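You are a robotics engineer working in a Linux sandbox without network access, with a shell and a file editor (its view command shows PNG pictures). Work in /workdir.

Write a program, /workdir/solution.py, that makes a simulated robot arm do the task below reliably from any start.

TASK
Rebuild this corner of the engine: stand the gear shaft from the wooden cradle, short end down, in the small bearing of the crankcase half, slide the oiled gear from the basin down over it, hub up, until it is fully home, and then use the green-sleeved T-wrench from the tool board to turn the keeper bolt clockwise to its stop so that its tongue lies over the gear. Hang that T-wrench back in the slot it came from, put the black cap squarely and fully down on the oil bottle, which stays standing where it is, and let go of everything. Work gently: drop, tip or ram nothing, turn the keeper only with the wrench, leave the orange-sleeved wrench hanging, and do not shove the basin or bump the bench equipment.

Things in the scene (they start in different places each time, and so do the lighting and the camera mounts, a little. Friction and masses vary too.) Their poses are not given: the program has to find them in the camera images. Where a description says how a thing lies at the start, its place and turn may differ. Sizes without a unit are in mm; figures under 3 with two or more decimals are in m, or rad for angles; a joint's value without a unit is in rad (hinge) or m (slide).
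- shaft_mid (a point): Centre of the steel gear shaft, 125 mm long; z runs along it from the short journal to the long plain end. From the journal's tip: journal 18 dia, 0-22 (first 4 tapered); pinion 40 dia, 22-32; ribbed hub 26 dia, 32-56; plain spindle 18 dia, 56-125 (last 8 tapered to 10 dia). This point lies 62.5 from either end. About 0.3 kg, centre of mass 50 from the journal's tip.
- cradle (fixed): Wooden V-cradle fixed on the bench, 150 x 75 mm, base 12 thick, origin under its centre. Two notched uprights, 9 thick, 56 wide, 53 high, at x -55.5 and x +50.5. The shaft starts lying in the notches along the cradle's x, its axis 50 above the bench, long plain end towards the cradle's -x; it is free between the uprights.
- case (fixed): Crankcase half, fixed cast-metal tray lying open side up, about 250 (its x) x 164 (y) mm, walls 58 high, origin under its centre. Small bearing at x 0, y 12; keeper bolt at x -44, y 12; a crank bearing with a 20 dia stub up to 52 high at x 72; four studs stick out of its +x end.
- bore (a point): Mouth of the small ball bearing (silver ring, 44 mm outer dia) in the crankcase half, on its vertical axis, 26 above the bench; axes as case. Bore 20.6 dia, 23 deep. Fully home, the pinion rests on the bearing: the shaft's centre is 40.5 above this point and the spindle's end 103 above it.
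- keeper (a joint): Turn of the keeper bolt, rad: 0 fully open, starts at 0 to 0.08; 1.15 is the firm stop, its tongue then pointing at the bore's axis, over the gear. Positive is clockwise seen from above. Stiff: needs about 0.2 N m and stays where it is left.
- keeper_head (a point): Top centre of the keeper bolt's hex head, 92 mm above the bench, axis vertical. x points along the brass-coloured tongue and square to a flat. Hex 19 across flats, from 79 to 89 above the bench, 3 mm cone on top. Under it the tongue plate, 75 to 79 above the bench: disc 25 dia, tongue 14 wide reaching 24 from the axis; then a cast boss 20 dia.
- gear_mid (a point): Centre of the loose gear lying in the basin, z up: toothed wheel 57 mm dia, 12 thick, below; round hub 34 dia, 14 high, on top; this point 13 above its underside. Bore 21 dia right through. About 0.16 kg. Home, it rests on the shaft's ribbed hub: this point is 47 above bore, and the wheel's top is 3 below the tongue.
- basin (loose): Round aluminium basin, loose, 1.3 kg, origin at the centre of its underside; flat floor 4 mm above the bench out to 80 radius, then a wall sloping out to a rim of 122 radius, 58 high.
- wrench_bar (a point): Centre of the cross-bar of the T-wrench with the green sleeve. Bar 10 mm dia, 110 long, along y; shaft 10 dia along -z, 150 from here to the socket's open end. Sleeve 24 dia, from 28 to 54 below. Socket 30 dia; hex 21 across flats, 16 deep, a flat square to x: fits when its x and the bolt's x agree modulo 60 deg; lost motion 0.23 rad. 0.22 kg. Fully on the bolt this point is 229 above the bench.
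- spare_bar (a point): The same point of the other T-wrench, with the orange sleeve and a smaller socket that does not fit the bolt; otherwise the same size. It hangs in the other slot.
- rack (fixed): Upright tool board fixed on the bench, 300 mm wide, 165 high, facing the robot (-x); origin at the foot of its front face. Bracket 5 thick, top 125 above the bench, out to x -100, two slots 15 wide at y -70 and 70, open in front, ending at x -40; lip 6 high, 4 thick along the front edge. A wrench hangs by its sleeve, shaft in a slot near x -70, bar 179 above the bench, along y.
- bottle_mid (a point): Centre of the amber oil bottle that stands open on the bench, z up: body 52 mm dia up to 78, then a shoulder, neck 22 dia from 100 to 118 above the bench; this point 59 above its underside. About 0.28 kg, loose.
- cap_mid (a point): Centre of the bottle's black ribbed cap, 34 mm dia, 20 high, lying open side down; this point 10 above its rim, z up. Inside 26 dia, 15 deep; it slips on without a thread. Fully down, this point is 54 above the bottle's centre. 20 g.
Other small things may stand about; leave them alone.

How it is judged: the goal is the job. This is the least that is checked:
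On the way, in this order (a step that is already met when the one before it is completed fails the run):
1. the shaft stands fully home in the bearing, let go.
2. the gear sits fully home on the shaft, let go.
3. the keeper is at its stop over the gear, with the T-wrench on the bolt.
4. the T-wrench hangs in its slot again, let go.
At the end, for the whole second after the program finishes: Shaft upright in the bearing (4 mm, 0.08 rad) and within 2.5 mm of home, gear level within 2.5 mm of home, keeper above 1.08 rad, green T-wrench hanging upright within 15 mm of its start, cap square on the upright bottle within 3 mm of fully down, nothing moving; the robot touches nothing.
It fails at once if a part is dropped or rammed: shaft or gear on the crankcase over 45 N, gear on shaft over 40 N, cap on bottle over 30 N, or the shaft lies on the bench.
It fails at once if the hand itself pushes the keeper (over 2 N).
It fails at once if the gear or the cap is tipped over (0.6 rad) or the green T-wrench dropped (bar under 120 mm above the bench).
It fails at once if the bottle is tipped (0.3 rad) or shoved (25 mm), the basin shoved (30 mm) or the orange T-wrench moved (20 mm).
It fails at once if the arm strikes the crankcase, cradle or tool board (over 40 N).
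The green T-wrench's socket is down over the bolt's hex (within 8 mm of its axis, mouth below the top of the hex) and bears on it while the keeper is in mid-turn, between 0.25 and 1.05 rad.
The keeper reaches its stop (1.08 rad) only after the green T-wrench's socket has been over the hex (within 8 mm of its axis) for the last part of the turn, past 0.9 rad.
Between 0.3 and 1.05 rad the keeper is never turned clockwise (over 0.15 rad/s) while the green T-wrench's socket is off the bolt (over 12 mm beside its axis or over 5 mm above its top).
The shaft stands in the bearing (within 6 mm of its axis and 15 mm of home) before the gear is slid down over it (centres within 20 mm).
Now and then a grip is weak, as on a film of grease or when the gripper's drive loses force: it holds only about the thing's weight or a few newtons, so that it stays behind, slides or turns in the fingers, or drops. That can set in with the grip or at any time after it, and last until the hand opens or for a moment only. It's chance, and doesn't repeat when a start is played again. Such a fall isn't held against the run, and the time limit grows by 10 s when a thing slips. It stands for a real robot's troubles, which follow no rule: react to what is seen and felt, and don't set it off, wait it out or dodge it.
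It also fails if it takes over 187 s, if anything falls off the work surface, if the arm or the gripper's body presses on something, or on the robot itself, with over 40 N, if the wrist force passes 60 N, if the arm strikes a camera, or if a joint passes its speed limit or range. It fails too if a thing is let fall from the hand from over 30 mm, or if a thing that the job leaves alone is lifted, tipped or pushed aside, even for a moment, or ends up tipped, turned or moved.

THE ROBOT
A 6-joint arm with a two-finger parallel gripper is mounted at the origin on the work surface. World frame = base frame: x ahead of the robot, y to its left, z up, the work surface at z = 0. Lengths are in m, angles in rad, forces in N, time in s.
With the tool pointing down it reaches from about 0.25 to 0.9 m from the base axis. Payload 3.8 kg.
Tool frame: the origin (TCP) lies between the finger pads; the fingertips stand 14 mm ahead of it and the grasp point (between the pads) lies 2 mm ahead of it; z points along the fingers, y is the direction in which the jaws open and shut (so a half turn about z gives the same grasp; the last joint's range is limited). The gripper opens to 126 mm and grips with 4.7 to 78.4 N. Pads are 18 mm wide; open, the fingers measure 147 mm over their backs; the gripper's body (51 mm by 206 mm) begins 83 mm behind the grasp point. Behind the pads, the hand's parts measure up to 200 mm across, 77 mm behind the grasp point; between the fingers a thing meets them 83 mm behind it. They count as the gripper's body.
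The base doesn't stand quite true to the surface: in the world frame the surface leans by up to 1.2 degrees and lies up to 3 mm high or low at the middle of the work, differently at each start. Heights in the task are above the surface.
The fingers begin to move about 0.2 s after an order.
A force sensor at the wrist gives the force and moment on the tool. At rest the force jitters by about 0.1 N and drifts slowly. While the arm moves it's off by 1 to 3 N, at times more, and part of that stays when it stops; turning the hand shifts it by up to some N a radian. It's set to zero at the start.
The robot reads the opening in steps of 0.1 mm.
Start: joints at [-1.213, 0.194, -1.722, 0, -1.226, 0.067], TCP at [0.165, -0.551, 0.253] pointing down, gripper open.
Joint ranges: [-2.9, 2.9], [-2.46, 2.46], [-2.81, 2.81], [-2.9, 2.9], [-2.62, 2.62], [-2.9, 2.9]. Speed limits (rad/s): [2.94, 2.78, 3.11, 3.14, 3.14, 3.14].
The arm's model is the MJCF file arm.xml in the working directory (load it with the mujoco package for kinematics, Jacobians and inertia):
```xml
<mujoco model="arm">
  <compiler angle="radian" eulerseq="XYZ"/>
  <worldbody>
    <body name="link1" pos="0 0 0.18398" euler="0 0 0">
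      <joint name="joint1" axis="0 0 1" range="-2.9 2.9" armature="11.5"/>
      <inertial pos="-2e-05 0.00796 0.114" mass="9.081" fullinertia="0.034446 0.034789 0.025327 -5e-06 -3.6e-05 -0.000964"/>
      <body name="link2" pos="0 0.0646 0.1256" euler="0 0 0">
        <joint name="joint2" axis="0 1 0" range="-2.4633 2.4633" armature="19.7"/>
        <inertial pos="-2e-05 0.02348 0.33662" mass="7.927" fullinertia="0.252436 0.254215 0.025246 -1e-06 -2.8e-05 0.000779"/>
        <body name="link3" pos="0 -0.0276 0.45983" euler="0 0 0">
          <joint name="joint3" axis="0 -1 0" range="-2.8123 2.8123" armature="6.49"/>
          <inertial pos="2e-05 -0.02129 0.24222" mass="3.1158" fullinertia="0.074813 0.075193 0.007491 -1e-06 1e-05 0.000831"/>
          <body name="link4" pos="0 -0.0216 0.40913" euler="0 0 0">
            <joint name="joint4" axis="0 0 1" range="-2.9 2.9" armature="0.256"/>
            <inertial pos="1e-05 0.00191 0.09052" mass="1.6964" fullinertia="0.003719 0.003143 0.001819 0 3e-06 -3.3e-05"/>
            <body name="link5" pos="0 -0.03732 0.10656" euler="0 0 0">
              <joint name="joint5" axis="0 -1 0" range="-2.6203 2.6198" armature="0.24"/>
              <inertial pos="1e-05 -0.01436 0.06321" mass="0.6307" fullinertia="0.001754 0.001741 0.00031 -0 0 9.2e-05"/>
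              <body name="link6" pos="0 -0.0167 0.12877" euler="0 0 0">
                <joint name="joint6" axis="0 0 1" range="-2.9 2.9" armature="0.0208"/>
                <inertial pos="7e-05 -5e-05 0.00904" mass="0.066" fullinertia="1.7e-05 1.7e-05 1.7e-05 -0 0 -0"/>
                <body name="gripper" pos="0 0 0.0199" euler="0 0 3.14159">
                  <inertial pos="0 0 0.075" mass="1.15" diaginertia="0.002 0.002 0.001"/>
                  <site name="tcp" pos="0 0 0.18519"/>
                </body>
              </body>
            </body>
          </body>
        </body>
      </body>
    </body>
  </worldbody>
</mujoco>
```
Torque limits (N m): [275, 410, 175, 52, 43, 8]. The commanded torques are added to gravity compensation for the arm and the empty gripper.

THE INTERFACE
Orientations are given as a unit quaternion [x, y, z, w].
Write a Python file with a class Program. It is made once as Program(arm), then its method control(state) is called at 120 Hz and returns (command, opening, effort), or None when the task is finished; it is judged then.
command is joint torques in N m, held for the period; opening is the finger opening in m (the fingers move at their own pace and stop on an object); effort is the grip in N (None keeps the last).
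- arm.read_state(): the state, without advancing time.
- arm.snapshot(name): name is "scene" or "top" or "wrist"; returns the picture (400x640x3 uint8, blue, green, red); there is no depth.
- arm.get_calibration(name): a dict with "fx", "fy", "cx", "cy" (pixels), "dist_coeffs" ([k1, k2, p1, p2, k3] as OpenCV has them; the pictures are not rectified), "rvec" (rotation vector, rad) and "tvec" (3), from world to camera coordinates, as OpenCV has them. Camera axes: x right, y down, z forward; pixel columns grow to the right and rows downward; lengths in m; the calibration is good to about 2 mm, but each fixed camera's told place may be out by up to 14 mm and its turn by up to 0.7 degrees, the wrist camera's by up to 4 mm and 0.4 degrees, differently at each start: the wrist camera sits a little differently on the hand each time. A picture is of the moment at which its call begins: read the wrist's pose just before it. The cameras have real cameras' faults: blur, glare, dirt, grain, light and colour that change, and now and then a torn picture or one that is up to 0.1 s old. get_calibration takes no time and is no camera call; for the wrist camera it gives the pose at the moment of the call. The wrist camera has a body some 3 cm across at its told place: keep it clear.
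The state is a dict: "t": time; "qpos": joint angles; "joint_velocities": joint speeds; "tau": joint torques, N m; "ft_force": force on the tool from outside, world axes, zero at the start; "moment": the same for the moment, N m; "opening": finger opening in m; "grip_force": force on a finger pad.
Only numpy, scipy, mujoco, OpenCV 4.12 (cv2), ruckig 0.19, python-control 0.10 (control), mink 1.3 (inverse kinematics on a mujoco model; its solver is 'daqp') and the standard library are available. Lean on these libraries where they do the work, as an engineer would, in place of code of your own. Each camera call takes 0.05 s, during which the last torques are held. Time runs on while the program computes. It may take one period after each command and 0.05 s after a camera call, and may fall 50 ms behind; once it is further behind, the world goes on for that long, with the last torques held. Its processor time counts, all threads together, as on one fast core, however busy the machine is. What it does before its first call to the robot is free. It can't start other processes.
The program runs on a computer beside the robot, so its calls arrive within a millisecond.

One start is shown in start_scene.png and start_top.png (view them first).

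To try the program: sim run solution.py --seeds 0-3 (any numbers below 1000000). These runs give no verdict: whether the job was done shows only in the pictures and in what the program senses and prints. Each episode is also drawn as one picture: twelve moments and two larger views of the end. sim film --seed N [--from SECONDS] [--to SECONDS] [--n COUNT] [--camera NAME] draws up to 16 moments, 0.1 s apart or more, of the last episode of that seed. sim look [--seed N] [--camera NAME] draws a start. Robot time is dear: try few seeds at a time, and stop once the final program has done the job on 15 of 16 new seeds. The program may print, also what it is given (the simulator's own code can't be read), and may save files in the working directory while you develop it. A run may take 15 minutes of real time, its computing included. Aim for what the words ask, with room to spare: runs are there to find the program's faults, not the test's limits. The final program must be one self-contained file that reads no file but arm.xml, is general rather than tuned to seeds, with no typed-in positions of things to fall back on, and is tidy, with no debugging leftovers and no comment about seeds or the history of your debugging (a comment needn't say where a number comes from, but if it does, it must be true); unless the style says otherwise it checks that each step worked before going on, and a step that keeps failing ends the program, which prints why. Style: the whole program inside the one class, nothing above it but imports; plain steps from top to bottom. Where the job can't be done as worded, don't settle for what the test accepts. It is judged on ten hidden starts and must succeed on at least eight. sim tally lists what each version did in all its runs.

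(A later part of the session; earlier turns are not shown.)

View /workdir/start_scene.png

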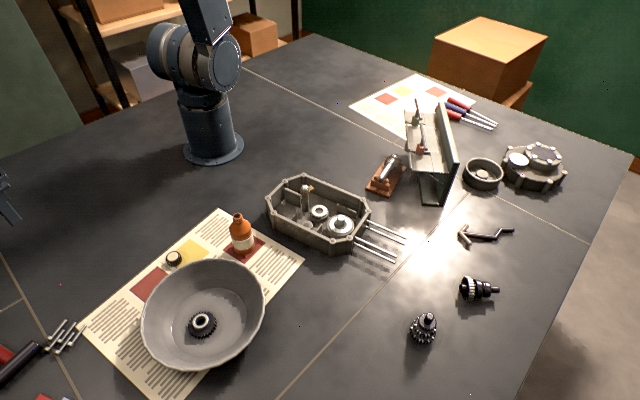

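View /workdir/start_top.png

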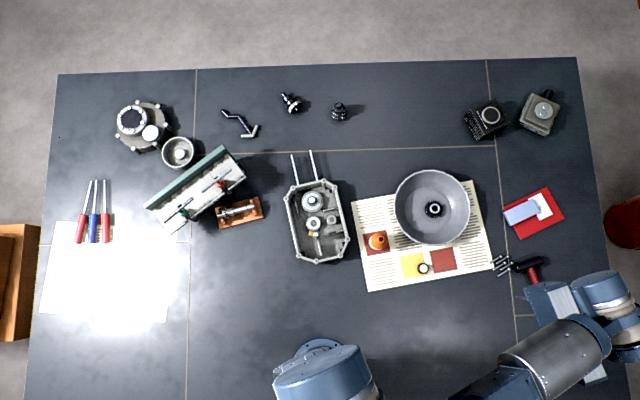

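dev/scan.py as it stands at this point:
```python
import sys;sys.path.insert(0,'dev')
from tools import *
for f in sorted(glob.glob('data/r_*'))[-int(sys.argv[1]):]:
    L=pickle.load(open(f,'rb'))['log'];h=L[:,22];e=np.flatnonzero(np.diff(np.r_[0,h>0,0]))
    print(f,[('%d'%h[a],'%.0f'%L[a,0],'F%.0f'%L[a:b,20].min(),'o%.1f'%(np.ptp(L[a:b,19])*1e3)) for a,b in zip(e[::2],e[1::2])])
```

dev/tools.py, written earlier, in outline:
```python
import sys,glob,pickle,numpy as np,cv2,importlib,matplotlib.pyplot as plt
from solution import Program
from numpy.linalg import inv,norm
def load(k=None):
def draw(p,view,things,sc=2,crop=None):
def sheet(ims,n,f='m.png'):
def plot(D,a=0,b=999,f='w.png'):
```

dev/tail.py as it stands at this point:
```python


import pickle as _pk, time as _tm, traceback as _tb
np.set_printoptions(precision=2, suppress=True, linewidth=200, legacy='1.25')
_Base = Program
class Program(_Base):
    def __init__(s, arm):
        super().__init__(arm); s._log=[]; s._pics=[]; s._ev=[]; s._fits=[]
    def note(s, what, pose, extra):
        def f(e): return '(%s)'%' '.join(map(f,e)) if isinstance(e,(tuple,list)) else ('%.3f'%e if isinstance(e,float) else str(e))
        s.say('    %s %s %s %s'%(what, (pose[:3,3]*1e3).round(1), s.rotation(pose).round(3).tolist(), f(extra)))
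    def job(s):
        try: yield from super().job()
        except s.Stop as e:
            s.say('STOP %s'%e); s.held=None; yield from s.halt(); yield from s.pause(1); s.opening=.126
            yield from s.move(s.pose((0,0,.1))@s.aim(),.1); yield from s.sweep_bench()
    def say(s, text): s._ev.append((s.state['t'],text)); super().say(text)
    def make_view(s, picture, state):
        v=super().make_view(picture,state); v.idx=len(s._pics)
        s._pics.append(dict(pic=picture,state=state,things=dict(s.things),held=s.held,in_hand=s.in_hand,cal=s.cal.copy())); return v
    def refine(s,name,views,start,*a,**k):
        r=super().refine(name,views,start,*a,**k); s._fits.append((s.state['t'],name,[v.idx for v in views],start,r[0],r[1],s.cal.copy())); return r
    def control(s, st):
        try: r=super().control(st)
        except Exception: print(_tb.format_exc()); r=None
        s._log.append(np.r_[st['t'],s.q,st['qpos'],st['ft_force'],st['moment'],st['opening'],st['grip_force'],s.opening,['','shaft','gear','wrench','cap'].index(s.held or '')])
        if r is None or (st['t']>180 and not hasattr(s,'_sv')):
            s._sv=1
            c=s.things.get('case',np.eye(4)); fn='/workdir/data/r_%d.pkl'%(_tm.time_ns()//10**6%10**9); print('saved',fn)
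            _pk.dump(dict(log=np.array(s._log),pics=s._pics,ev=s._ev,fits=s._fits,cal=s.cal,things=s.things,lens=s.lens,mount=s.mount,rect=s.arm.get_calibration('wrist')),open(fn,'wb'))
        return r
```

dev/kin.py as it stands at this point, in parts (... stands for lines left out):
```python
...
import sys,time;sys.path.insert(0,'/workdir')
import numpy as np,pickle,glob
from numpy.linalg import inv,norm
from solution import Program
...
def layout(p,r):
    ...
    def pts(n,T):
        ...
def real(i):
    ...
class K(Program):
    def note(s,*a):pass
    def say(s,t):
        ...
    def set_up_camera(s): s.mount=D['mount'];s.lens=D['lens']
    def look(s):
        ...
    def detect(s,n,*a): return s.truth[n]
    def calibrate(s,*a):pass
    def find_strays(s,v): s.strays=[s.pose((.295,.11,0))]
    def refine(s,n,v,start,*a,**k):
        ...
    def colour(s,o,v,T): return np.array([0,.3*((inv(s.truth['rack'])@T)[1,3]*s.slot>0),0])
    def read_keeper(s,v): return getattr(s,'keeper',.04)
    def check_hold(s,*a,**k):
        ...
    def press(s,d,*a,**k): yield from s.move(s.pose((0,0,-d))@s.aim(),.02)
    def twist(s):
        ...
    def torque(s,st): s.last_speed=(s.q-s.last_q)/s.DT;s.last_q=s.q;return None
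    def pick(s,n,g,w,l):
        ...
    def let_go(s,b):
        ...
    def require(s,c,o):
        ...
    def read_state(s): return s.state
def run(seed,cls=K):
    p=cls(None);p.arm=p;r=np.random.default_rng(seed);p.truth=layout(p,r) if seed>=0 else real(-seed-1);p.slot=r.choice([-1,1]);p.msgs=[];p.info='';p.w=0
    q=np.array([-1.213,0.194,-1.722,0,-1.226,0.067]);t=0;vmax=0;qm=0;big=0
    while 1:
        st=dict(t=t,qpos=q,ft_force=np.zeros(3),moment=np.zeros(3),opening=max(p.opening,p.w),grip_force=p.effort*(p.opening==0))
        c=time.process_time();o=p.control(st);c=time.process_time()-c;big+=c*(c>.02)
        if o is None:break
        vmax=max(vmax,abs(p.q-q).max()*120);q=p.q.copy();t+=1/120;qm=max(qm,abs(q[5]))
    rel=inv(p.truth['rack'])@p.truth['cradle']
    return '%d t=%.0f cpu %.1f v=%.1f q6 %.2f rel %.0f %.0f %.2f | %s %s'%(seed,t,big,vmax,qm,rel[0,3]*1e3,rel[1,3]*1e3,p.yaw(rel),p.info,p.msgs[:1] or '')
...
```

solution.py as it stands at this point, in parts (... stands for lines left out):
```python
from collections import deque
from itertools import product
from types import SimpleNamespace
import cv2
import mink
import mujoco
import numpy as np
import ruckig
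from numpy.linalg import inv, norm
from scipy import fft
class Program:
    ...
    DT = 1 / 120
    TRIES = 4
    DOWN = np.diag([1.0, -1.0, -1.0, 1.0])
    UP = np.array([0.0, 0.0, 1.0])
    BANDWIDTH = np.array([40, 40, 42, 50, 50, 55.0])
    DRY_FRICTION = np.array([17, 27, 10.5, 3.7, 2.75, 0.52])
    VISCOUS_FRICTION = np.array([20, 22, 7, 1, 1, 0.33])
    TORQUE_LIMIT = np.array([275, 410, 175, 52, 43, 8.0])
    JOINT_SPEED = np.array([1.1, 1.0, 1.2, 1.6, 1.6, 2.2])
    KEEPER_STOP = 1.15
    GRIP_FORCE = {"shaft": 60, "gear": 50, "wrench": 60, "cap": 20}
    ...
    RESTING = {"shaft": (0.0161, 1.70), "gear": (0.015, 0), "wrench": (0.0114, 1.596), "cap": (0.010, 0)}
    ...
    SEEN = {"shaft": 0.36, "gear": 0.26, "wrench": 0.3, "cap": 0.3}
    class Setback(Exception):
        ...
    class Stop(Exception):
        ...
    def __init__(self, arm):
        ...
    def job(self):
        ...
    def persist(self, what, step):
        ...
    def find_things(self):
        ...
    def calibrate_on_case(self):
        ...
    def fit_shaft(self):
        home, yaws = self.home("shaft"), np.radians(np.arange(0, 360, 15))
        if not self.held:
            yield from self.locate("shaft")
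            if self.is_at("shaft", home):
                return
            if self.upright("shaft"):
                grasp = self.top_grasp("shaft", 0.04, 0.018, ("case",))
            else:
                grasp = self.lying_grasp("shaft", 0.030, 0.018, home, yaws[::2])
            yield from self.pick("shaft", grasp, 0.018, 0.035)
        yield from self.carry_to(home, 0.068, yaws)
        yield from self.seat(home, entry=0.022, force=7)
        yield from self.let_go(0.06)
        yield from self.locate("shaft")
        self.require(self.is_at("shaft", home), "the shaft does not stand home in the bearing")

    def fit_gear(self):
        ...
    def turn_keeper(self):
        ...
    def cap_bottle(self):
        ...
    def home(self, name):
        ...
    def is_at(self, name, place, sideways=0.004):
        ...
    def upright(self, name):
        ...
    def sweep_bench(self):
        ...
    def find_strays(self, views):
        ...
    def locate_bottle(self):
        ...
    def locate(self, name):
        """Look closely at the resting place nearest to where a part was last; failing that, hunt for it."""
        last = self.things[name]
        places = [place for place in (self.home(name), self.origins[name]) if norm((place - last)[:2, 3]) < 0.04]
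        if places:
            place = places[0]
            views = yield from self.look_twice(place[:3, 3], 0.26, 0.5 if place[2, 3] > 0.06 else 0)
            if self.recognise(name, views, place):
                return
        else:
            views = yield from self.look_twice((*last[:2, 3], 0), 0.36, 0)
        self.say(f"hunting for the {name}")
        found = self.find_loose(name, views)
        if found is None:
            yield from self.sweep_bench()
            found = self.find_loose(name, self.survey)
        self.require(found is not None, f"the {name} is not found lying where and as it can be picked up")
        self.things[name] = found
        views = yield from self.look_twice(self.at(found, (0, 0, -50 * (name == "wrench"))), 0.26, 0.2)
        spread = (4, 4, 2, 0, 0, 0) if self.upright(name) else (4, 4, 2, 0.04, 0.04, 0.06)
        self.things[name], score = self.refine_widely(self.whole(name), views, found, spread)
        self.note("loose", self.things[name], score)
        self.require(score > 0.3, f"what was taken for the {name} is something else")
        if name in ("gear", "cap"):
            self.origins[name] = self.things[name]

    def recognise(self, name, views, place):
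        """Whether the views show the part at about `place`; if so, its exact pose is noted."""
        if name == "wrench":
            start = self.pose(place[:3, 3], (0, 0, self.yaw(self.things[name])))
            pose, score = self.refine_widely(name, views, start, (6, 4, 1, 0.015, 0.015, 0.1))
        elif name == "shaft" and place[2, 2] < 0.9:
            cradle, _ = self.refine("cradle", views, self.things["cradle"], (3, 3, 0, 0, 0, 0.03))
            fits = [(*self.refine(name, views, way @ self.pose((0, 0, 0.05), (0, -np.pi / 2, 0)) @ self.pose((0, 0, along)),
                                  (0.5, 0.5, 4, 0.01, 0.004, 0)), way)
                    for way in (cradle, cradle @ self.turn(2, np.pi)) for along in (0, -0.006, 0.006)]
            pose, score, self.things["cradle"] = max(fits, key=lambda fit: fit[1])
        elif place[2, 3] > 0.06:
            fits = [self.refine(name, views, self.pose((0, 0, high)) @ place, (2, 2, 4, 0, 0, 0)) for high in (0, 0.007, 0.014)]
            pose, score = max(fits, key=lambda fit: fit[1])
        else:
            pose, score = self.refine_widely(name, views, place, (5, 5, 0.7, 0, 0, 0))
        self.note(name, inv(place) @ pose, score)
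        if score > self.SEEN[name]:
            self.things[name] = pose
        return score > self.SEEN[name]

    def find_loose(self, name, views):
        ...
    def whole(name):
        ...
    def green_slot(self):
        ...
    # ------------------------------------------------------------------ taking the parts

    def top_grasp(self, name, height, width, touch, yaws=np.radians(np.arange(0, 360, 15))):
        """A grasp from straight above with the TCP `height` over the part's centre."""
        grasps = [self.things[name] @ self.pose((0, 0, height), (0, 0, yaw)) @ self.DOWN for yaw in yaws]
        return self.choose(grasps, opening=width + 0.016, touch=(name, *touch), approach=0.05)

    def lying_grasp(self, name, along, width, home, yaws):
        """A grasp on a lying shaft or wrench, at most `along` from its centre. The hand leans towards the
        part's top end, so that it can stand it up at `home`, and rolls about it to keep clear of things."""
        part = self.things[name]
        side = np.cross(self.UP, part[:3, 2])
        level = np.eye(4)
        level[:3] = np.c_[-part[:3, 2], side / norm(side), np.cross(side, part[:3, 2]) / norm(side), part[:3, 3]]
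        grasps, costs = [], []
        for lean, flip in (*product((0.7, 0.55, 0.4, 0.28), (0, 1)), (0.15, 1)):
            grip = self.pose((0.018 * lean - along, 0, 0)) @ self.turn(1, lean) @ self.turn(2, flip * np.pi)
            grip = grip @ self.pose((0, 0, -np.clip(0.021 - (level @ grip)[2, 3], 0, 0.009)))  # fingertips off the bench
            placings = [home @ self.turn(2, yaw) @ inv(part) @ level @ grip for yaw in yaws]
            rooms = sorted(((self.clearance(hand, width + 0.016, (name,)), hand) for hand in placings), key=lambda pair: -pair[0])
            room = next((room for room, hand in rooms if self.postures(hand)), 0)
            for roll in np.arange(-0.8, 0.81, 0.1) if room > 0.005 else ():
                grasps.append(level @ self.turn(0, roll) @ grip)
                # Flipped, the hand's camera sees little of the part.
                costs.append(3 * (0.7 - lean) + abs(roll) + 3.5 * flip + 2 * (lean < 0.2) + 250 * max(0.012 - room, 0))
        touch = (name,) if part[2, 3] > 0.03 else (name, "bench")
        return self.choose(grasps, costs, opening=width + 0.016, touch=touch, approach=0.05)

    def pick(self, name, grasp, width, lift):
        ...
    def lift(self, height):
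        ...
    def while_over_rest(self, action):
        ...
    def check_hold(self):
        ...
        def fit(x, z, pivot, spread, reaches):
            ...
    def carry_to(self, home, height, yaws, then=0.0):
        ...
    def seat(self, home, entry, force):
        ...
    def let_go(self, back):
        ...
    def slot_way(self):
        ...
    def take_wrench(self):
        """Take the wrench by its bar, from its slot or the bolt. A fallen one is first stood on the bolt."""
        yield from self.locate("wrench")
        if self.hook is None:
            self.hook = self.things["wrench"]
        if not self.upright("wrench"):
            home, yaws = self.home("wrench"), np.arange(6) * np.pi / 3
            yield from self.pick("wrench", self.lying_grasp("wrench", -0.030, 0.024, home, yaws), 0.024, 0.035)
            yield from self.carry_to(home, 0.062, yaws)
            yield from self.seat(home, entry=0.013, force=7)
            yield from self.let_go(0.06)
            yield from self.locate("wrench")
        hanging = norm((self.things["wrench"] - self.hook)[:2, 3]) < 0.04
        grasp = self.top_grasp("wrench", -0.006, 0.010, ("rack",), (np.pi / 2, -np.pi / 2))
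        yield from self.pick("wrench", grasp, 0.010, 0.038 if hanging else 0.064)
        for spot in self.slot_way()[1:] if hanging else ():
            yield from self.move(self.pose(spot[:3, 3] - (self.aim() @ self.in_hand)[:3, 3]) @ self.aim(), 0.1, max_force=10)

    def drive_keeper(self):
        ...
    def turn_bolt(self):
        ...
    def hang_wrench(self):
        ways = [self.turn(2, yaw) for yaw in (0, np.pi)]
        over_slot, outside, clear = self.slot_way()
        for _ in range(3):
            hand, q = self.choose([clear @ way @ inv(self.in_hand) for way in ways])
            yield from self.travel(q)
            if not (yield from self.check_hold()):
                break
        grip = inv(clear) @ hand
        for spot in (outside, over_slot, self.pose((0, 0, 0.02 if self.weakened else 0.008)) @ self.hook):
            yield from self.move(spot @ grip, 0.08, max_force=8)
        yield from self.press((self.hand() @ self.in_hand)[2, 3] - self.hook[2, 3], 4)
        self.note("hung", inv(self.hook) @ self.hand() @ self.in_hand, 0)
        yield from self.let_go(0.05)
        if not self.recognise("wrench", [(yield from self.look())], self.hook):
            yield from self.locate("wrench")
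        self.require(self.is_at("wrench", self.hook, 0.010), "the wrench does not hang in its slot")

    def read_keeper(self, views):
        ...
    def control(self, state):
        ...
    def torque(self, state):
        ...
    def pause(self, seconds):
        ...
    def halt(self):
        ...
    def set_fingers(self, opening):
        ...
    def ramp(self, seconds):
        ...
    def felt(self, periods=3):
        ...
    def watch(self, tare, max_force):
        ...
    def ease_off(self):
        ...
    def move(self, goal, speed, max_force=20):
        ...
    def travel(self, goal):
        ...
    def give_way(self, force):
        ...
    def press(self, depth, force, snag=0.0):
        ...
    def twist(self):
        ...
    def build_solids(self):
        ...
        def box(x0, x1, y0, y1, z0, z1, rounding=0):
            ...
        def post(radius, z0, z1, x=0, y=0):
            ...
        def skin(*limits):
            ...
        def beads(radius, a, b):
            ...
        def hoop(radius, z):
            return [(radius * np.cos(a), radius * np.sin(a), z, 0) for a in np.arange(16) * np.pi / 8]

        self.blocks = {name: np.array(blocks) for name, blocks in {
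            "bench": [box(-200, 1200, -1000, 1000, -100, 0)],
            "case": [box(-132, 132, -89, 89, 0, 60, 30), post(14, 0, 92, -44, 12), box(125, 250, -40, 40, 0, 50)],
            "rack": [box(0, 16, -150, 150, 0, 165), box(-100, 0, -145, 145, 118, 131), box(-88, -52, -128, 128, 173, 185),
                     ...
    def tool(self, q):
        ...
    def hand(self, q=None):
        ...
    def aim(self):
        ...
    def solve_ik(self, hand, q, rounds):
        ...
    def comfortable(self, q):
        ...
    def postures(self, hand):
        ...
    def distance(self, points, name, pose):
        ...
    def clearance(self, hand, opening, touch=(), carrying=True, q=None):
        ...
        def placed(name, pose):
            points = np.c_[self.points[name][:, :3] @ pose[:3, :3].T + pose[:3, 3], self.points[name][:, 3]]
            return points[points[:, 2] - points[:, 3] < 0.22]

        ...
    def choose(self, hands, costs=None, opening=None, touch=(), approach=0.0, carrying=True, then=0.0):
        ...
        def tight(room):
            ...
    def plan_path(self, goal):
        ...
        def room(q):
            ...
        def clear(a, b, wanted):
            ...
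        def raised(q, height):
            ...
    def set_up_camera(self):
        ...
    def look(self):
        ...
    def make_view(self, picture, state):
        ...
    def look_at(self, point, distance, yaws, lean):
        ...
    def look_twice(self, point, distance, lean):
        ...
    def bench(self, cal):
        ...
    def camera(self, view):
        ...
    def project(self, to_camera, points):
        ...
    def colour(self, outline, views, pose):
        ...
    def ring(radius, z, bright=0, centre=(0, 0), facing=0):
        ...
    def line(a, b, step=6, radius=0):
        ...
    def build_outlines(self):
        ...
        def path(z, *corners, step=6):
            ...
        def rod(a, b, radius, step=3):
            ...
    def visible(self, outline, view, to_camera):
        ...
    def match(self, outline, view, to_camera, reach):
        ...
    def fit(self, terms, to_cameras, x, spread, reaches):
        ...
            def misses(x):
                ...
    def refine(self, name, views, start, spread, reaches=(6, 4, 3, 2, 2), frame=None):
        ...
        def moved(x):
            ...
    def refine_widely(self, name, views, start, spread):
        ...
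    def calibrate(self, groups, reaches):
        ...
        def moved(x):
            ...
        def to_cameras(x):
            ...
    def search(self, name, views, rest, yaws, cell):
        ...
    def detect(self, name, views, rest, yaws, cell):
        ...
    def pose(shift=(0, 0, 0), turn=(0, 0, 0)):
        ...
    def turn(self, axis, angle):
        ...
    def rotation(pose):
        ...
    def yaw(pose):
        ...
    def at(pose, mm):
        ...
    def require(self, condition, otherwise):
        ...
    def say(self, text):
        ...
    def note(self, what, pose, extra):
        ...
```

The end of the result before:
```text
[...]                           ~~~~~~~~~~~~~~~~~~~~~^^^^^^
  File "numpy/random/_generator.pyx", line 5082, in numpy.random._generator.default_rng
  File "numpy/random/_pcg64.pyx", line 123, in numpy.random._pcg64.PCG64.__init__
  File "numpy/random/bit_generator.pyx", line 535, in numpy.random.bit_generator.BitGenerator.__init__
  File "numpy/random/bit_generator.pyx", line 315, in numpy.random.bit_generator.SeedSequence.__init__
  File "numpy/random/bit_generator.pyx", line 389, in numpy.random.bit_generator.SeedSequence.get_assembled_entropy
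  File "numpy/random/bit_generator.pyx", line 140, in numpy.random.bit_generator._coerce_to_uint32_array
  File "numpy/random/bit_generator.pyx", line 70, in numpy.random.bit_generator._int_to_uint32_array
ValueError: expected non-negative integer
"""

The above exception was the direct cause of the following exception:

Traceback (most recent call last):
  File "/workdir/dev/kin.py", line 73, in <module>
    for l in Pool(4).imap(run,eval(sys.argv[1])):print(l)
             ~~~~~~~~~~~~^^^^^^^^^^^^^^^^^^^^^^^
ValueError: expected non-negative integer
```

```bash
cd /workdir; python - <<'E'
s=open('solution.py').read()
def cut(a,b,new):
    global s
    i=s.index(a);j=s.index(b,i);s=s[:i]+new+s[j:]
def rep(a,b):
    global s
    assert a in s,a
    s=s.replace(a,b)
rep('''            start = self.pose(place[:3, 3], (0, 0, self.yaw(self.things[name])))
            pose, score = self.refine_widely(name, views, start, (6, 4, 1, 0.015, 0.015, 0.1))''','''            pose, score = self.refine_widely(name, views, place, (5, 4, 1, 0, 0, 0.1))''')
cut("        if places:\n","        self.say(f\"hunting",'''        if places:
            # The wrench may rest anywhere along its slot, and turned any way.
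            place = self.pose((*last[:2, 3], places[0][2, 3]), (0, 0, self.yaw(last))) if name == "wrench" else places[0]
            self.things[name] = place
            views = yield from self.look_twice(place[:3, 3], 0.26, 0.5 if place[2, 3] > 0.06 else 0)
            if self.recognise(name, views, place):
                return
        else:
            self.things[name] = self.pose((*last[:2, 3], 0), (0, self.RESTING[name][1], 0))
            views = yield from self.look_twice((*last[:2, 3], 0), 0.36, 0)
''')
rep("points[:, 3] < 0.22]","points[:, 3] < 0.27]")
rep('''        if not self.recognise("wrench", [(yield from self.look())], self.hook):
''','''        if not (self.recognise("wrench", [(yield from self.look())], self.hook) and self.is_at("wrench", self.hook)):
''')
open('solution.py','w').write(s)
t=open('dev/tail.py').read()
t=t.replace("s.say('STOP %s'%e); s.held=None; yield from s.halt(); yield from s.pause(1); s.opening=.126\n            yield from s.move(s.pose((0,0,.1))@s.aim(),.1); yield from s.sweep_bench()","s.say('STOP %s'%e)")
t=t.replace("        s._log.append(","""        if r is not None and s.held:
            s._t0.setdefault(s.held,st['t'])
            for name,t,dur,kind in _INJECT:
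                if name==s.held and t<st['t']-s._t0[name]<t+dur and not (name,t) in s._done:
                    r=(r[0],s.grip_width+.006,r[2]) if kind=='drop' else (r[0],r[1],4.7); s._on=(name,t)
        elif getattr(s,'_on',None): s._done.add(s._on)
        s._log.append(""").replace("s._fits=[]","s._fits=[]; s._t0={}; s._done=set()")
open('dev/tail.py','w').write(t)
E
cat > dev/run.sh <<'E'
cd /workdir; f=dev/dev_$1.py; (cat solution.py dev/tail.py; echo "_INJECT=[$2]") > $f; sim run $f --seeds $1 > dev/last_$1.txt; rm $f
E
sed -i 's/default_rng(seed)/default_rng(abs(seed))/' dev/kin.py
export OMP_NUM_THREADS=1 OPENBLAS_NUM_THREADS=1;  python dev/kin.py [-1,-2,-3,-4,-5,-6,-7,9,29,56,24] | cut -c1-230; bash dev/run.sh 11-13;  grep -v "detect\|cal \[" dev/last_11-13.txt; python dev/scan.py 3
```

```text
-1 t=100 cpu 4.5 v=2.2 q6 2.59 rel -200 -44 1.27 | lean 0.70 flip 0 room 18 q [ 0.84 -1.03 -2.48] shaft 14 gear 29 wrench 0 cap 20 
-2 t=24 cpu 3.6 v=2.2 q6 2.81 rel -150 63 2.04 | lean 0.28 flip 0 room 9 q [ 1.4  -0.74  2.7 ] ['stand the shaft in:setback: there is no clear path for the arm']
-3 t=25 cpu 3.7 v=2.2 q6 2.13 rel -158 -15 1.62 |  ["stand the shaft in:setback: there is no clear pose for the hand['persist', 'fit_shaft', 'lying_grasp', 'choose']"]
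-4 t=103 cpu 4.4 v=2.2 q6 2.58 rel -200 204 1.50 | lean 0.55 flip 0 room 16 q [ 0.98 -0.74 -2.58] shaft 16 gear 29 wrench 0 cap 20 
-5 t=108 cpu 5.2 v=2.2 q6 2.55 rel -174 176 1.90 | lean 0.40 flip 0 room 13 q [-1.58  0.71 -0.59] shaft 19 gear 29 wrench 0 cap 20 
-6 t=101 cpu 4.2 v=2.2 q6 2.77 rel -171 84 1.91 | lean 0.28 flip 0 room 13 q [ 1.69 -0.6   2.61] shaft 9 gear 29 wrench 0 cap 20 
-7 t=100 cpu 3.9 v=2.2 q6 2.64 rel -156 27 1.53 | lean 0.28 flip 1 room 5 q [ 0.97 -0.5   0.38] shaft 19 gear 29 wrench 0 cap 20 
9 t=100 cpu 4.2 v=2.2 q6 2.70 rel -167 -42 1.67 | lean 0.15 flip 1 room 7 q [ 0.63 -0.51  0.63] shaft 15 gear 29 wrench 0 cap 20 
29 t=24 cpu 3.9 v=2.2 q6 2.79 rel -157 -118 2.20 | lean 0.28 flip 0 room 13 q [ 1.32 -0.83  2.59] ['stand the shaft in:setback: there is no clear path for the arm']
56 t=24 cpu 3.9 v=2.2 q6 2.10 rel -155 -40 1.55 |  ["stand the shaft in:setback: there is no clear pose for the hand['persist', 'fit_shaft', 'lying_grasp', 'choose']"]
24 t=100 cpu 3.8 v=2.2 q6 2.76 rel -153 45 2.20 | lean 0.28 flip 1 room 5 q [ 1.51 -0.67 -0.46] shaft 20 gear 29 wrench 0 cap 20 
seed 11: ran (120.75 s, 5.06 s of it while the program computed)
  peaks (forces smoothed over 0.04 s; joint_speed as a share of its limit): {'wrist_N': 8.97, 'joint_speed': 0.7}
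  printed:
       0.0 s  find the things
       5.9 s  calibrate on the crankcase
      16.4 s      keeper [0.  0.1 0. ] [0.0, 0.0, 1.135] (0.801 0.015)
      16.4 s      stray [440.9 464.6   0. ] [0.0, 0.0, 0.0] (27 474)
      16.4 s      stray [299.4 108.9   0. ] [0.0, 0.0, 0.0] (167 401)
      16.4 s      green [0. 0. 0.] [0.0, 0.0, 0.0] (0.033 -0.048)
      16.4 s  stand the shaft in the bearing
      20.6 s      shaft [-0.   0.1 -0.5] [-0.0, 0.001, 0.0] 0.536
      26.7 s      grip [21.2  0.   9. ] [-2.27, -0.702, 1.505] (0.017 59.998)
      28.0 s      hold [ 0.1 -0.2 -1.3] [-0.0, -0.042, -0.0] (0.489 0.518 False)
      33.4 s      hold [ 0.  -0.2 -0.9] [-0.0, -0.01, -0.0] (0.538 0.569 False)
      37.6 s      seat [ 0.1  0.  -0. ] [-0.0, 0.0, -1.047] [-0.  0.  0.]
      43.2 s      shaft [ 1.  -0.4  0.5] [0.0, 0.0, 0.0] 0.528
      43.2 s  slide the gear home
      46.3 s      gear [3.3 0.3 0.2] [0.0, 0.0, 0.0] 0.638
      49.4 s      grip [-0.1  0.  15.6] [-0.41, 3.114, -0.001] (0.032 50.000)
      50.9 s      hold [ 0.5  0.1 -0.2] [-0.0, -0.01, 0.0] (0.558 0.574 False)
      53.9 s      hold [ 0.5 -0.  -0.3] [-0.0, -0.012, 0.0] (0.498 0.510 False)
      58.9 s      seat [0.  0.2 0.7] [0.0, -0.0, 2.88] [-0.  0.  0.]
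      63.7 s      gear [ 0.1  0.2 -0.8] [0.0, 0.0, 0.0] 0.399
      63.7 s  turn the keeper and hang up the wrench
      66.7 s      wrench [-1.3 -0.4  0.4] [0.0, 0.0, 0.067] 0.642
      70.2 s      grip [ 0.1  0.  -5.9] [2.222, -2.221, -0.0] (0.009 60.000)
      71.5 s      hold [-0.1 -0.1 -0.4] [0.0, -0.003, 0.0] (0.388 0.418 False)
      75.5 s      hold [-0.1 -0.2 -1.4] [-0.0, -0.005, -0.0] (0.587 0.596 False)
      79.0 s      seat [ 0.   0.  -0.1] [0.0, -0.0, -0.0] [-0.  0.  0.]
      83.0 s      twist [0. 0. 0.] [0.0, 0.0, 0.0] (1.496 0.289 1.222 0.208 0.258)
      86.0 s      hold [-0.6 -0.1 -0.2] [-0.0, -0.0, 0.0] (0.543 0.563 False)
      87.2 s      hold [-1.2 -0.   0. ] [0.0, -0.001, 0.0] (0.437 0.491 False)
      92.2 s      hung [ 0.1  0.3 -0. ] [0.001, -0.0, 0.0] 0
      93.9 s      wrench [ 0.2  0.3 -0.2] [0.0, 0.0, 0.001] 0.727
      97.4 s      keeper [ 0.1 -0.   0. ] [0.0, 0.0, -0.008] (0.912 1.158)
      97.4 s  cap the bottle
      99.9 s      bottle [-0.3 -0.5 -0.5] [0.0, 0.0, 0.0] 0.578
     105.5 s      cap [3.  0.5 0.1] [0.0, 0.0, 0.0] 0.713
     108.5 s      grip [-0.3  0.   8. ] [2.222, 2.221, 0.001] (0.033 20.001)
     109.6 s      hold [ 0.4  0.  -0.2] [-0.0, 0.06, 0.0] (0.659 0.671 False)
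     111.5 s      hold [0.4 0.  0.1] [0.0, 0.067, -0.0] (0.588 0.615 False)
     114.7 s      seat [0.1 0.2 0.7] [0.0, -0.0, 0.348] [ 0. -0.  0.]
     119.0 s      cap [0.2 0.4 0.7] [0.0, 0.0, 0.0] 0.520
     119.5 s  finished
    saved /workdir/data/r_225914974.pkl
seed 12: ran (31.59 s, 5.42 s of it while the program computed)
  peaks (forces smoothed over 0.04 s; joint_speed as a share of its limit): {'wrist_N': 2.97, 'joint_speed': 0.7}
  printed:
       0.0 s  find the things
       5.9 s  calibrate on the crankcase
      17.7 s      keeper [-0.   0.2  0. ] [0.0, 0.0, 1.118] (0.735 0.032)
      17.7 s      stray [296.8 107.7   0. ] [0.0, 0.0, 0.0] (142 318)
      17.7 s      green [0. 0. 0.] [0.0, 0.0, 0.0] (-0.052 0.031)
      17.7 s  stand the shaft in the bearing
      21.5 s      shaft [ 0.1  0.  -1.9] [0.003, 0.0, 0.0] 0.602
      21.5 s  setback: there is no clear pose for the hand
      22.2 s  stand the shaft in the bearing
      24.1 s      shaft [ 0.1  0.  -1.9] [0.003, 0.0, 0.0] 0.615
      24.1 s  setback: there is no clear pose for the hand
      24.8 s  stand the shaft in the bearing
      26.7 s      shaft [ 0.1  0.  -1.9] [0.003, 0.0, 0.0] 0.612
      26.7 s  setback: there is no clear pose for the hand
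      27.6 s  stand the shaft in the bearing
      29.5 s      shaft [ 0.1  0.  -1.9] [0.003, 0.0, 0.0] 0.615
      29.5 s  setback: there is no clear pose for the hand
      30.3 s  STOP could not stand the shaft in the bearing: there is no clear pose for the hand
    saved /workdir/data/r_225744839.pkl
seed 13: ran (118.4 s, 4.18 s of it while the program computed)
  peaks (forces smoothed over 0.04 s; joint_speed as a share of its limit): {'wrist_N': 6.43, 'joint_speed': 0.7}
  printed:
       0.0 s  find the things
       5.9 s  calibrate on the crankcase
      16.0 s      keeper [-0.   0.1  0. ] [0.0, 0.0, 1.139] (0.802 0.011)
      16.0 s      stray [432.5 465.8   0. ] [0.0, 0.0, 0.0] (26 472)
      16.0 s      stray [300.4 106.4   0. ] [0.0, 0.0, 0.0] (150 400)
      16.0 s      green [0. 0. 0.] [0.0, 0.0, 0.0] (0.038 -0.051)
      16.0 s  stand the shaft in the bearing
      20.0 s      shaft [ 0.  -0.3 -2.2] [0.004, 0.0, 0.0] 0.534
      25.8 s      grip [24.   0.   6.9] [-2.02, -0.854, 1.521] (0.017 60.000)
      27.1 s      hold [ 0.1 -0.1 -2.1] [0.0, -0.037, -0.0] (0.610 0.627 False)
      32.8 s      hold [ 0.3 -0.  -1.2] [-0.0, -0.035, -0.0] (0.609 0.644 False)
      36.9 s      seat [0.1 0.2 0.4] [0.0, 0.001, -1.571] [-0.  0.  0.]
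      42.5 s      shaft [ 0.5 -0.3  0.6] [0.0, 0.0, 0.0] 0.554
      42.5 s  slide the gear home
      46.3 s      gear [-0.2  1.7  0.3] [0.0, 0.0, 0.0] 0.672
      49.2 s      grip [ 0.1  0.  15.6] [1.913, -2.492, -0.0] (0.033 50.000)
      50.8 s      hold [ 0.8 -0.  -1. ] [-0.0, -0.005, 0.0] (0.572 0.622 False)
      53.0 s      hold [ 1.   0.1 -2.1] [0.0, 0.043, -0.0] (0.452 0.491 False)
      58.0 s      seat [ 0.1 -0.3  0.5] [-0.001, 0.001, 1.832] [-0.  0.  0.]
      62.8 s      gear [-0.2 -0.  -0.1] [0.0, 0.0, 0.0] 0.416
      62.8 s  turn the keeper and hang up the wrench
      66.0 s      wrench [0.2 0.1 0.2] [0.0, 0.0, 0.019] 0.638
      69.5 s      grip [-0.2  0.  -5.9] [-2.221, 2.222, -0.001] (0.009 59.998)
      70.9 s      hold [ 0.  -0.2 -0.8] [0.0, -0.002, -0.0] (0.394 0.418 False)
      75.1 s      hold [ 0.1 -0.2 -1.4] [-0.0, -0.0, -0.0] (0.521 0.554 False)
      78.6 s      seat [ 0.  -0.1 -0.2] [-0.0, -0.0, -0.001] [-0.  0.  0.]
      82.7 s      twist [0. 0. 0.] [0.0, 0.0, 0.0] (1.517 0.293 1.234 0.207 0.260)
      85.7 s      hold [-0.3 -0.   0.1] [0.0, 0.0, -0.0] (0.526 0.526 False)
      87.0 s      hold [-0.7 -0.2 -1.2] [0.0, 0.002, 0.0] (0.394 0.436 False)
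      92.2 s      hung [ 0.1 -0.3 -0. ] [-0.001, -0.0, -0.0] 0
      93.9 s      wrench [ 0.2 -0.5 -0.2] [0.0, 0.0, 0.0] 0.766
      96.9 s      keeper [ 0.1 -0.   0. ] [0.0, 0.0, -0.003] (0.880 1.153)
      96.9 s  cap the bottle
      99.2 s      bottle [-0.3 -0.4 -0.4] [0.0, 0.0, 0.0] 0.623
     102.8 s      cap [-0.4  1.7 -0. ] [0.0, 0.0, 0.0] 0.780
     105.8 s      grip [-0.  0.  8.] [2.902, -1.203, -0.0] (0.034 20.000)
     106.9 s      hold [ 0.1 -0.   0. ] [-0.0, 0.074, -0.0] (0.639 0.705 False)
     109.0 s      hold [ 0.4 -0.  -0.3] [0.0, 0.07, 0.0] (0.617 0.661 False)
     112.2 s      seat [-0.  -0.2  0.3] [-0.001, 0.0, 0.698] [-0.  0.  0.]
     116.6 s      cap [-0.  -0.2  0.7] [0.0, 0.0, 0.0] 0.579
     117.1 s  finished
    saved /workdir/data/r_225911557.pkl
seed 11 drawn, picture: /workdir/pics/film_32_11.png
seed 12 drawn, picture: /workdir/pics/film_32_12.png
seed 13 drawn, picture: /workdir/pics/film_32_13.png
3 run
data/r_225744839.pkl []
data/r_225911557.pkl [('1', '26', 'F60', 'o0.0'), ('2', '49', 'F50', 'o0.0'), ('3', '70', 'F60', 'o0.0'), ('4', '106', 'F20', 'o0.0')]
data/r_225914974.pkl [('1', '27', 'F60', 'o0.0'), ('2', '49', 'F50', 'o0.1'), ('3', '70', 'F60', 'o0.0'), ('4', '108', 'F20', 'o0.0')]
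```

```bash
cd /workdir; cat > dev/t8.py <<'E'
import sys;sys.path.insert(0,'dev')
from tools import *
from itertools import product
import kin
def rooms(p,h):
    o={}
    for n,pts in (('hand',p.points['hand']),):
        P=np.c_[pts[:,:3]@h[:3,:3].T+h[:3,3],pts[:,3]]
        for k in ('bench','case','rack','cradle'): o[k]=p.distance(P,k,p.things[k])
    o['fing']=p.clearance(h,.034,('shaft',))
    return o
for i in (-3,-2,-7,56,29):
    p=Program(None);p.things.update(kin.real(-i-1) if i<0 else kin.layout(p,np.random.default_rng(i)));p.things.pop('shaft',0)
    sh=p.things['cradle']@p.pose((0,0,.05),(0,-np.pi/2,0));side=np.cross(p.UP,sh[:3,2]);level=np.eye(4);level[:3]=np.c_[-sh[:3,2],side,np.cross(side,sh[:3,2]),sh[:3,3]]
    print(i,(inv(p.things['case'])@p.things['cradle'])[:2,3])
    for lean,depth in product((.4,.28,.15,0,-.2),(0,.007)):
        best=[]
        for roll,al in product(np.arange(-.8,-.29,.03),(.014,.02,.026)):
            h=level@p.turn(0,roll)@p.pose((-al,0,0))@p.turn(1,lean)@p.pose((0,0,-depth));best.append((p.clearance(h,.034),roll,al,h))
        r,roll,al,h=max(best,key=lambda b:b[0]);print('  lean',lean,depth,'roll %.2f al %.3f'%(roll,al),{k:round(v*1e3) for k,v in rooms(p,h).items()},[q[3:].round(2) for q in p.postures(h)])
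E
python dev/t8.py
```

```text
-3 [-0.09  0.19]
  lean 0.4 0 roll -0.44 al 0.026 {'bench': 59, 'case': -1, 'rack': 0, 'cradle': 48, 'fing': -1} [array([ 0.89, -0.74, -2.81]), array([-2.16,  0.71,  0.06])]
  lean 0.4 0.007 roll -0.44 al 0.026 {'bench': 65, 'case': 5, 'rack': 4, 'cradle': 55, 'fing': 4} [array([ 0.87, -0.75, -2.8 ]), array([-2.17,  0.72,  0.07])]
  lean 0.28 0 roll -0.47 al 0.020 {'bench': 61, 'case': 1, 'rack': 1, 'cradle': 50, 'fing': 1} [array([ 0.88, -0.58, -2.75]), array([-2.07,  0.55,  0.04])]
  lean 0.28 0.007 roll -0.47 al 0.020 {'bench': 67, 'case': 7, 'rack': 7, 'cradle': 57, 'fing': 7} [array([ 0.87, -0.59, -2.74]), array([-2.09,  0.56,  0.05])]
  lean 0.15 0 roll -0.47 al 0.014 {'bench': 66, 'case': 6, 'rack': 6, 'cradle': 55, 'fing': 6} [array([ 0.75, -0.41, -2.54]), array([-2.07,  0.38,  0.12])]
  lean 0.15 0.007 roll -0.47 al 0.014 {'bench': 72, 'case': 12, 'rack': 13, 'cradle': 62, 'fing': 12} [array([ 0.73, -0.42, -2.52]), array([-2.1 ,  0.39,  0.15])]
  lean 0 0 roll -0.47 al 0.014 {'bench': 70, 'case': 16, 'rack': 14, 'cradle': 61, 'fing': 14} []
  lean 0 0.007 roll -0.50 al 0.014 {'bench': 73, 'case': 19, 'rack': 17, 'cradle': 67, 'fing': 17} []
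  lean -0.2 0 roll -0.53 al 0.014 {'bench': 57, 'case': 28, 'rack': 20, 'cradle': 55, 'fing': 20} []
  lean -0.2 0.007 roll -0.62 al 0.014 {'bench': 51, 'case': 28, 'rack': 31, 'cradle': 60, 'fing': 28} []
-2 [-0.06  0.37]
  lean 0.4 0 roll -0.80 al 0.014 {'bench': 17, 'case': 73, 'rack': 10, 'cradle': 38, 'fing': 10} [array([ 1.32, -0.86,  2.75]), array([-1.68,  0.85, -0.67])]
  lean 0.4 0.007 roll -0.80 al 0.014 {'bench': 22, 'case': 70, 'rack': 9, 'cradle': 45, 'fing': 9} [array([ 1.3 , -0.87,  2.75]), array([-1.7 ,  0.85, -0.66])]
  lean 0.28 0 roll -0.80 al 0.014 {'bench': 21, 'case': 81, 'rack': 13, 'cradle': 43, 'fing': 13} [array([ 1.42, -0.73,  2.69]), array([-1.49,  0.73, -0.77])]
  lean 0.28 0.007 roll -0.80 al 0.014 {'bench': 26, 'case': 79, 'rack': 16, 'cradle': 50, 'fing': 16} [array([ 1.41, -0.74,  2.7 ]), array([-1.52,  0.73, -0.75])]
  lean 0.15 0 roll -0.77 al 0.014 {'bench': 29, 'case': 98, 'rack': 17, 'cradle': 49, 'fing': 15} [array([ 1.51, -0.56,  2.67]), array([-1.28,  0.57, -0.85])]
  lean 0.15 0.007 roll -0.80 al 0.014 {'bench': 30, 'case': 93, 'rack': 24, 'cradle': 55, 'fing': 24} [array([ 1.56, -0.59,  2.6 ]), array([-1.24,  0.61, -0.9 ])]
  lean 0 0 roll -0.71 al 0.014 {'bench': 40, 'case': 124, 'rack': 18, 'cradle': 56, 'fing': 18} [array([ 1.57, -0.34,  2.72]), array([-0.96,  0.36, -1.  ])]
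  lean 0 0.007 roll -0.77 al 0.014 {'bench': 37, 'case': 117, 'rack': 29, 'cradle': 62, 'fing': 27} [array([ 1.76, -0.4 ,  2.49]), array([-0.85,  0.43, -1.12])]
  lean -0.2 0 roll -0.65 al 0.014 {'bench': 42, 'case': 154, 'rack': 20, 'cradle': 53, 'fing': 17} []
  lean -0.2 0.007 roll -0.68 al 0.014 {'bench': 44, 'case': 152, 'rack': 28, 'cradle': 58, 'fing': 27} []
-7 [-0.1   0.21]
  lean 0.4 0 roll -0.41 al 0.014 {'bench': 63, 'case': 9, 'rack': 9, 'cradle': 46, 'fing': 9} [array([ 0.89, -0.68, -2.68]), array([-2.12,  0.64,  0.16])]
  lean 0.4 0.007 roll -0.41 al 0.014 {'bench': 69, 'case': 12, 'rack': 10, 'cradle': 52, 'fing': 10} [array([ 0.88, -0.69, -2.67]), array([-2.14,  0.66,  0.17])]
  lean 0.28 0 roll -0.50 al 0.014 {'bench': 58, 'case': 14, 'rack': 17, 'cradle': 49, 'fing': 14} [array([ 0.98, -0.49, -2.75]), array([-1.87,  0.47, -0.04])]
  lean 0.28 0.007 roll -0.50 al 0.014 {'bench': 63, 'case': 16, 'rack': 18, 'cradle': 56, 'fing': 16} [array([ 0.96, -0.5 , -2.73]), array([-1.91,  0.48, -0.01])]
  lean 0.15 0 roll -0.56 al 0.014 {'bench': 55, 'case': 23, 'rack': 22, 'cradle': 53, 'fing': 20} [array([ 1.03, -0.29, -2.74]), array([-1.48,  0.28, -0.31])]
  lean 0.15 0.007 roll -0.56 al 0.014 {'bench': 61, 'case': 24, 'rack': 24, 'cradle': 60, 'fing': 24} [array([ 0.99, -0.3 , -2.71]), array([-1.54,  0.28, -0.26])]
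  lean 0 0 roll -0.59 al 0.014 {'bench': 55, 'case': 34, 'rack': 24, 'cradle': 58, 'fing': 22} []
  lean 0 0.007 roll -0.65 al 0.014 {'bench': 53, 'case': 35, 'rack': 36, 'cradle': 64, 'fing': 30} []
  lean -0.2 0 roll -0.56 al 0.026 {'bench': 53, 'case': 39, 'rack': 20, 'cradle': 60, 'fing': 20} []
  lean -0.2 0.007 roll -0.65 al 0.014 {'bench': 48, 'case': 52, 'rack': 31, 'cradle': 59, 'fing': 28} [array([-2.45, -0.25,  0.84])]
56 [0.   0.19]
  lean 0.4 0 roll -0.38 al 0.026 {'bench': 67, 'case': 7, 'rack': 3, 'cradle': 50, 'fing': 3} [array([ 0.82, -0.73, -2.65]), array([-2.22,  0.69,  0.21])]
  lean 0.4 0.007 roll -0.41 al 0.026 {'bench': 69, 'case': 9, 'rack': 9, 'cradle': 56, 'fing': 9} [array([ 0.86, -0.72, -2.7 ]), array([-2.18,  0.69,  0.16])]
  lean 0.28 0 roll -0.41 al 0.026 {'bench': 68, 'case': 8, 'rack': 5, 'cradle': 52, 'fing': 5} [array([ 0.78, -0.57, -2.56]), array([-2.19,  0.54,  0.23])]
  lean 0.28 0.007 roll -0.44 al 0.020 {'bench': 71, 'case': 11, 'rack': 11, 'cradle': 58, 'fing': 11} [array([ 0.82, -0.56, -2.61]), array([-2.13,  0.53,  0.17])]
  lean 0.15 0 roll -0.44 al 0.026 {'bench': 70, 'case': 10, 'rack': 7, 'cradle': 56, 'fing': 7} [array([ 0.65, -0.39, -2.37]), array([-2.18,  0.37,  0.28])]
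  lean 0.15 0.007 roll -0.47 al 0.014 {'bench': 72, 'case': 12, 'rack': 14, 'cradle': 62, 'fing': 12} [array([ 0.7 , -0.37, -2.41]), array([-2.08,  0.34,  0.2 ])]
  lean 0 0 roll -0.47 al 0.014 {'bench': 70, 'case': 11, 'rack': 11, 'cradle': 61, 'fing': 11} []
  lean 0 0.007 roll -0.47 al 0.026 {'bench': 76, 'case': 16, 'rack': 13, 'cradle': 67, 'fing': 13} []
  lean -0.2 0 roll -0.53 al 0.014 {'bench': 57, 'case': 17, 'rack': 17, 'cradle': 55, 'fing': 17} []
  lean -0.2 0.007 roll -0.53 al 0.014 {'bench': 63, 'case': 19, 'rack': 17, 'cradle': 61, 'fing': 17} []
29 [-0.12  0.27]
  lean 0.4 0 roll -0.68 al 0.020 {'bench': 31, 'case': 28, 'rack': 14, 'cradle': 42, 'fing': 14} [array([-1.98,  0.86, -0.53])]
  lean 0.4 0.007 roll -0.74 al 0.014 {'bench': 29, 'case': 30, 'rack': 23, 'cradle': 46, 'fing': 23} [array([ 1.16, -0.92,  2.75]), array([-1.91,  0.89, -0.64])]
  lean 0.28 0 roll -0.71 al 0.014 {'bench': 32, 'case': 48, 'rack': 16, 'cradle': 45, 'fing': 15} [array([ 1.22, -0.77,  2.77]), array([-1.78,  0.75, -0.67])]
  lean 0.28 0.007 roll -0.74 al 0.014 {'bench': 33, 'case': 47, 'rack': 24, 'cradle': 51, 'fing': 24} [array([ 1.24, -0.79,  2.72]), array([-1.76,  0.77, -0.71])]
  lean 0.15 0 roll -0.71 al 0.014 {'bench': 36, 'case': 64, 'rack': 18, 'cradle': 50, 'fing': 16} [array([ 1.33, -0.62,  2.72]), array([-1.55,  0.61, -0.78])]
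  lean 0.15 0.007 roll -0.74 al 0.020 {'bench': 38, 'case': 57, 'rack': 27, 'cradle': 56, 'fing': 26} [array([ 1.35, -0.66,  2.66]), array([-1.54,  0.65, -0.82])]
  lean 0 0 roll -0.68 al 0.014 {'bench': 44, 'case': 81, 'rack': 19, 'cradle': 56, 'fing': 19} [array([ 1.45, -0.42,  2.7 ]), array([-1.21,  0.43, -0.94])]
  lean 0 0.007 roll -0.74 al 0.014 {'bench': 41, 'case': 81, 'rack': 30, 'cradle': 62, 'fing': 28} [array([ 1.58, -0.48,  2.52]), array([-1.11,  0.5 , -1.06])]
  lean -0.2 0 roll -0.59 al 0.014 {'bench': 49, 'case': 97, 'rack': 20, 'cradle': 54, 'fing': 19} []
  lean -0.2 0.007 roll -0.65 al 0.014 {'bench': 48, 'case': 98, 'rack': 31, 'cradle': 59, 'fing': 28} []
```

```bash
cd /workdir; python - <<'E'
s=open('solution.py').read()
def cut(a,b,new):
    global s
    i=s.index(a);j=s.index(b,i);s=s[:i]+new+s[j:]
def rep(a,b):
    global s
    assert a in s,a
    s=s.replace(a,b)
cut("    def lying_grasp(","    def pick(",'''    def lying_grasp(self, name, spots, width, home, yaws):
        """A grasp on a lying shaft or wrench at one of the `spots` along it. The hand leans towards the
        part's top end, so that it can stand it up at `home`, and rolls about it to keep clear of things."""
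        part, opening = self.things[name], width + 0.016
        on_bench = part[2, 3] < 0.03
        side = np.cross(self.UP, part[:3, 2])
        level = np.eye(4)
        level[:3] = np.c_[-part[:3, 2], side / norm(side), np.cross(side, part[:3, 2]) / norm(side), part[:3, 3]]
        # Lean, flip (the hand's camera then sees little of the part), and how much each is disliked.
        stances = [(lean, flip, 2.1 - 3 * lean + 3.5 * flip) for lean in (0.7, 0.55, 0.4, 0.28) for flip in (0, 1)] + [(0.15, 1, 7)]
        grasps, costs = [], []
        for (lean, flip, cost), spot, shallow in product(stances, spots, (0.0075,) if on_bench else (0, 0.0065)):
            grip = self.pose((-spot, 0, 0)) @ self.turn(1, lean) @ self.pose((0, 0, -shallow), (0, 0, flip * np.pi))
            placings = [home @ self.turn(2, yaw) @ inv(part) @ level @ grip for yaw in yaws]
            rooms = sorted(((self.clearance(hand, opening, (name,)), hand) for hand in placings), key=lambda pair: -pair[0])
            room = next((room for room, hand in rooms if self.postures(hand)), 0)
            for roll in np.arange(-0.8, 0.81, 0.05) if room > 0.005 else ():
                grasps.append(level @ self.turn(0, roll) @ grip)
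                costs.append(cost + abs(roll) * (1 + 20 * on_bench) + 60 * shallow + 250 * max(0.014 - room, 0))
        return self.choose(grasps, costs, opening, (name, "bench") if on_bench else (name,), approach=0.05)

''')
rep('self.lying_grasp("shaft", 0.030, 0.018','self.lying_grasp("shaft", (0.015, 0.023), 0.018')
rep('self.lying_grasp("wrench", -0.030, 0.024','self.lying_grasp("wrench", (-0.041,), 0.024')
rep("box(-132, 132, -89, 89, 0, 60, 30)","box(-132, 132, -89, 89, 0, 59.5, 48)")
rep("box(-88, -52, -128, 128, 173, 185)","box(-86, -54, -127, 127, 174, 184)")
open('solution.py','w').write(s)
E
cat > dev/t9.py <<'E'
import sys;sys.path.insert(0,'dev')
from kin import *
class K2(K):
    def plan_path(s,g):
        try: return super().plan_path(g)
        except s.Setback:
            if not s.msgs:
                print(s.held,s.q,g)
                for q in (s.q,g):
                    h=s.hand(q)
                    for r in (0,.02,.04,.08,.12,.2):
                        for d in (s.UP,-h[:3,2]):
                            a=s.solve_ik(s.pose(r*d)@h,q,8);print(r,a,round(s.clearance(s.hand(a),.034,q=a),3),end=' ')
                        print()
            raise
for i in eval(sys.argv[1]):print(run(i,K2))
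E
export OMP_NUM_THREADS=1 OPENBLAS_NUM_THREADS=1;  python dev/t9.py [-2,-3,29,56]
```

```text
shaft [ 0.11  0.33 -2.12  1.33 -0.75  2.81] [-0.37  1.02 -1.12  0.6  -2.16  0.52]
0 [ 0.11  0.33 -2.12  1.33 -0.75  2.81] 0.027 0 [ 0.11  0.33 -2.12  1.33 -0.75  2.81] 0.027 
0.02 [ 0.12  0.28 -2.12  1.29 -0.76  2.88] 0.03 0.02 [ 0.09  0.29 -2.14  1.29 -0.77  2.84] 0.03 
0.04 [ 0.12  0.24 -2.12  1.24 -0.77  2.94] 0.03 0.04 [ 0.06  0.25 -2.15  1.25 -0.8   2.87] 0.03 
0.08 [ 0.13  0.16 -2.11  1.16 -0.79  3.07] 0.03 0.08 [ 0.    0.17 -2.18  1.17 -0.85  2.92] 0.03 
0.12 [ 0.14  0.09 -2.09  1.09 -0.83  3.18] 0.03 0.12 [-0.06  0.1  -2.19  1.1  -0.92  2.97] 0.03 
0.2 [ 0.15 -0.03 -2.03  0.96 -0.91  3.39] 0.03 0.2 [-0.19 -0.03 -2.19  0.98 -1.07  3.04] 0.03 
0 [-0.37  1.02 -1.12  0.6  -2.16  0.52] 0.021 0 [-0.37  1.02 -1.12  0.6  -2.16  0.52] 0.021 
0.02 [-0.37  1.   -1.12  0.61 -2.18  0.53] 0.03 0.02 [-0.38  1.05 -1.06  0.6  -2.2   0.53] 0.03 
0.04 [-0.37  0.97 -1.13  0.62 -2.2   0.55] 0.03 0.04 [-0.39  1.08 -0.99  0.61 -2.23  0.55] 0.03 
0.08 [-0.37  0.92 -1.13  0.64 -2.24  0.58] 0.03 0.08 [-0.41  1.14 -0.84  0.63 -2.31  0.59] 0.03 
0.12 [-0.37  0.87 -1.12  0.66 -2.28  0.63] 0.03 0.12 [-0.43  1.23 -0.65  0.67 -2.41  0.66] 0.03 
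0.2 [-0.37  0.79 -1.08  0.73 -2.38  0.73] 0.03 0.2 [-0.47  1.49 -0.1   0.87 -2.68  0.92] 0.03 
-2 t=24 cpu 6.3 v=2.2 q6 2.81 rel -150 63 2.04 | lean 0.28 flip 0 room 17 q [ 1.41 -0.74  2.7 ] ['stand the shaft in:setback: there is no clear path for the arm']
-3 t=103 cpu 9.2 v=2.2 q6 2.70 rel -158 -15 1.62 | lean 0.28 flip 0 room 6 q [ 0.83 -0.6  -2.7 ] shaft 17 gear 30 wrench 0 cap 20 
29 t=103 cpu 7.5 v=2.2 q6 2.31 rel -157 -118 2.20 | lean 0.55 flip 0 room 17 q [-2.09  1.02 -0.51] shaft 16 gear 30 wrench 0 cap 20 
56 t=103 cpu 7.0 v=2.2 q6 2.63 rel -155 -40 1.55 | lean 0.28 flip 0 room 10 q [ 0.84 -0.54 -2.63] shaft 16 gear 30 wrench 0 cap 20
```

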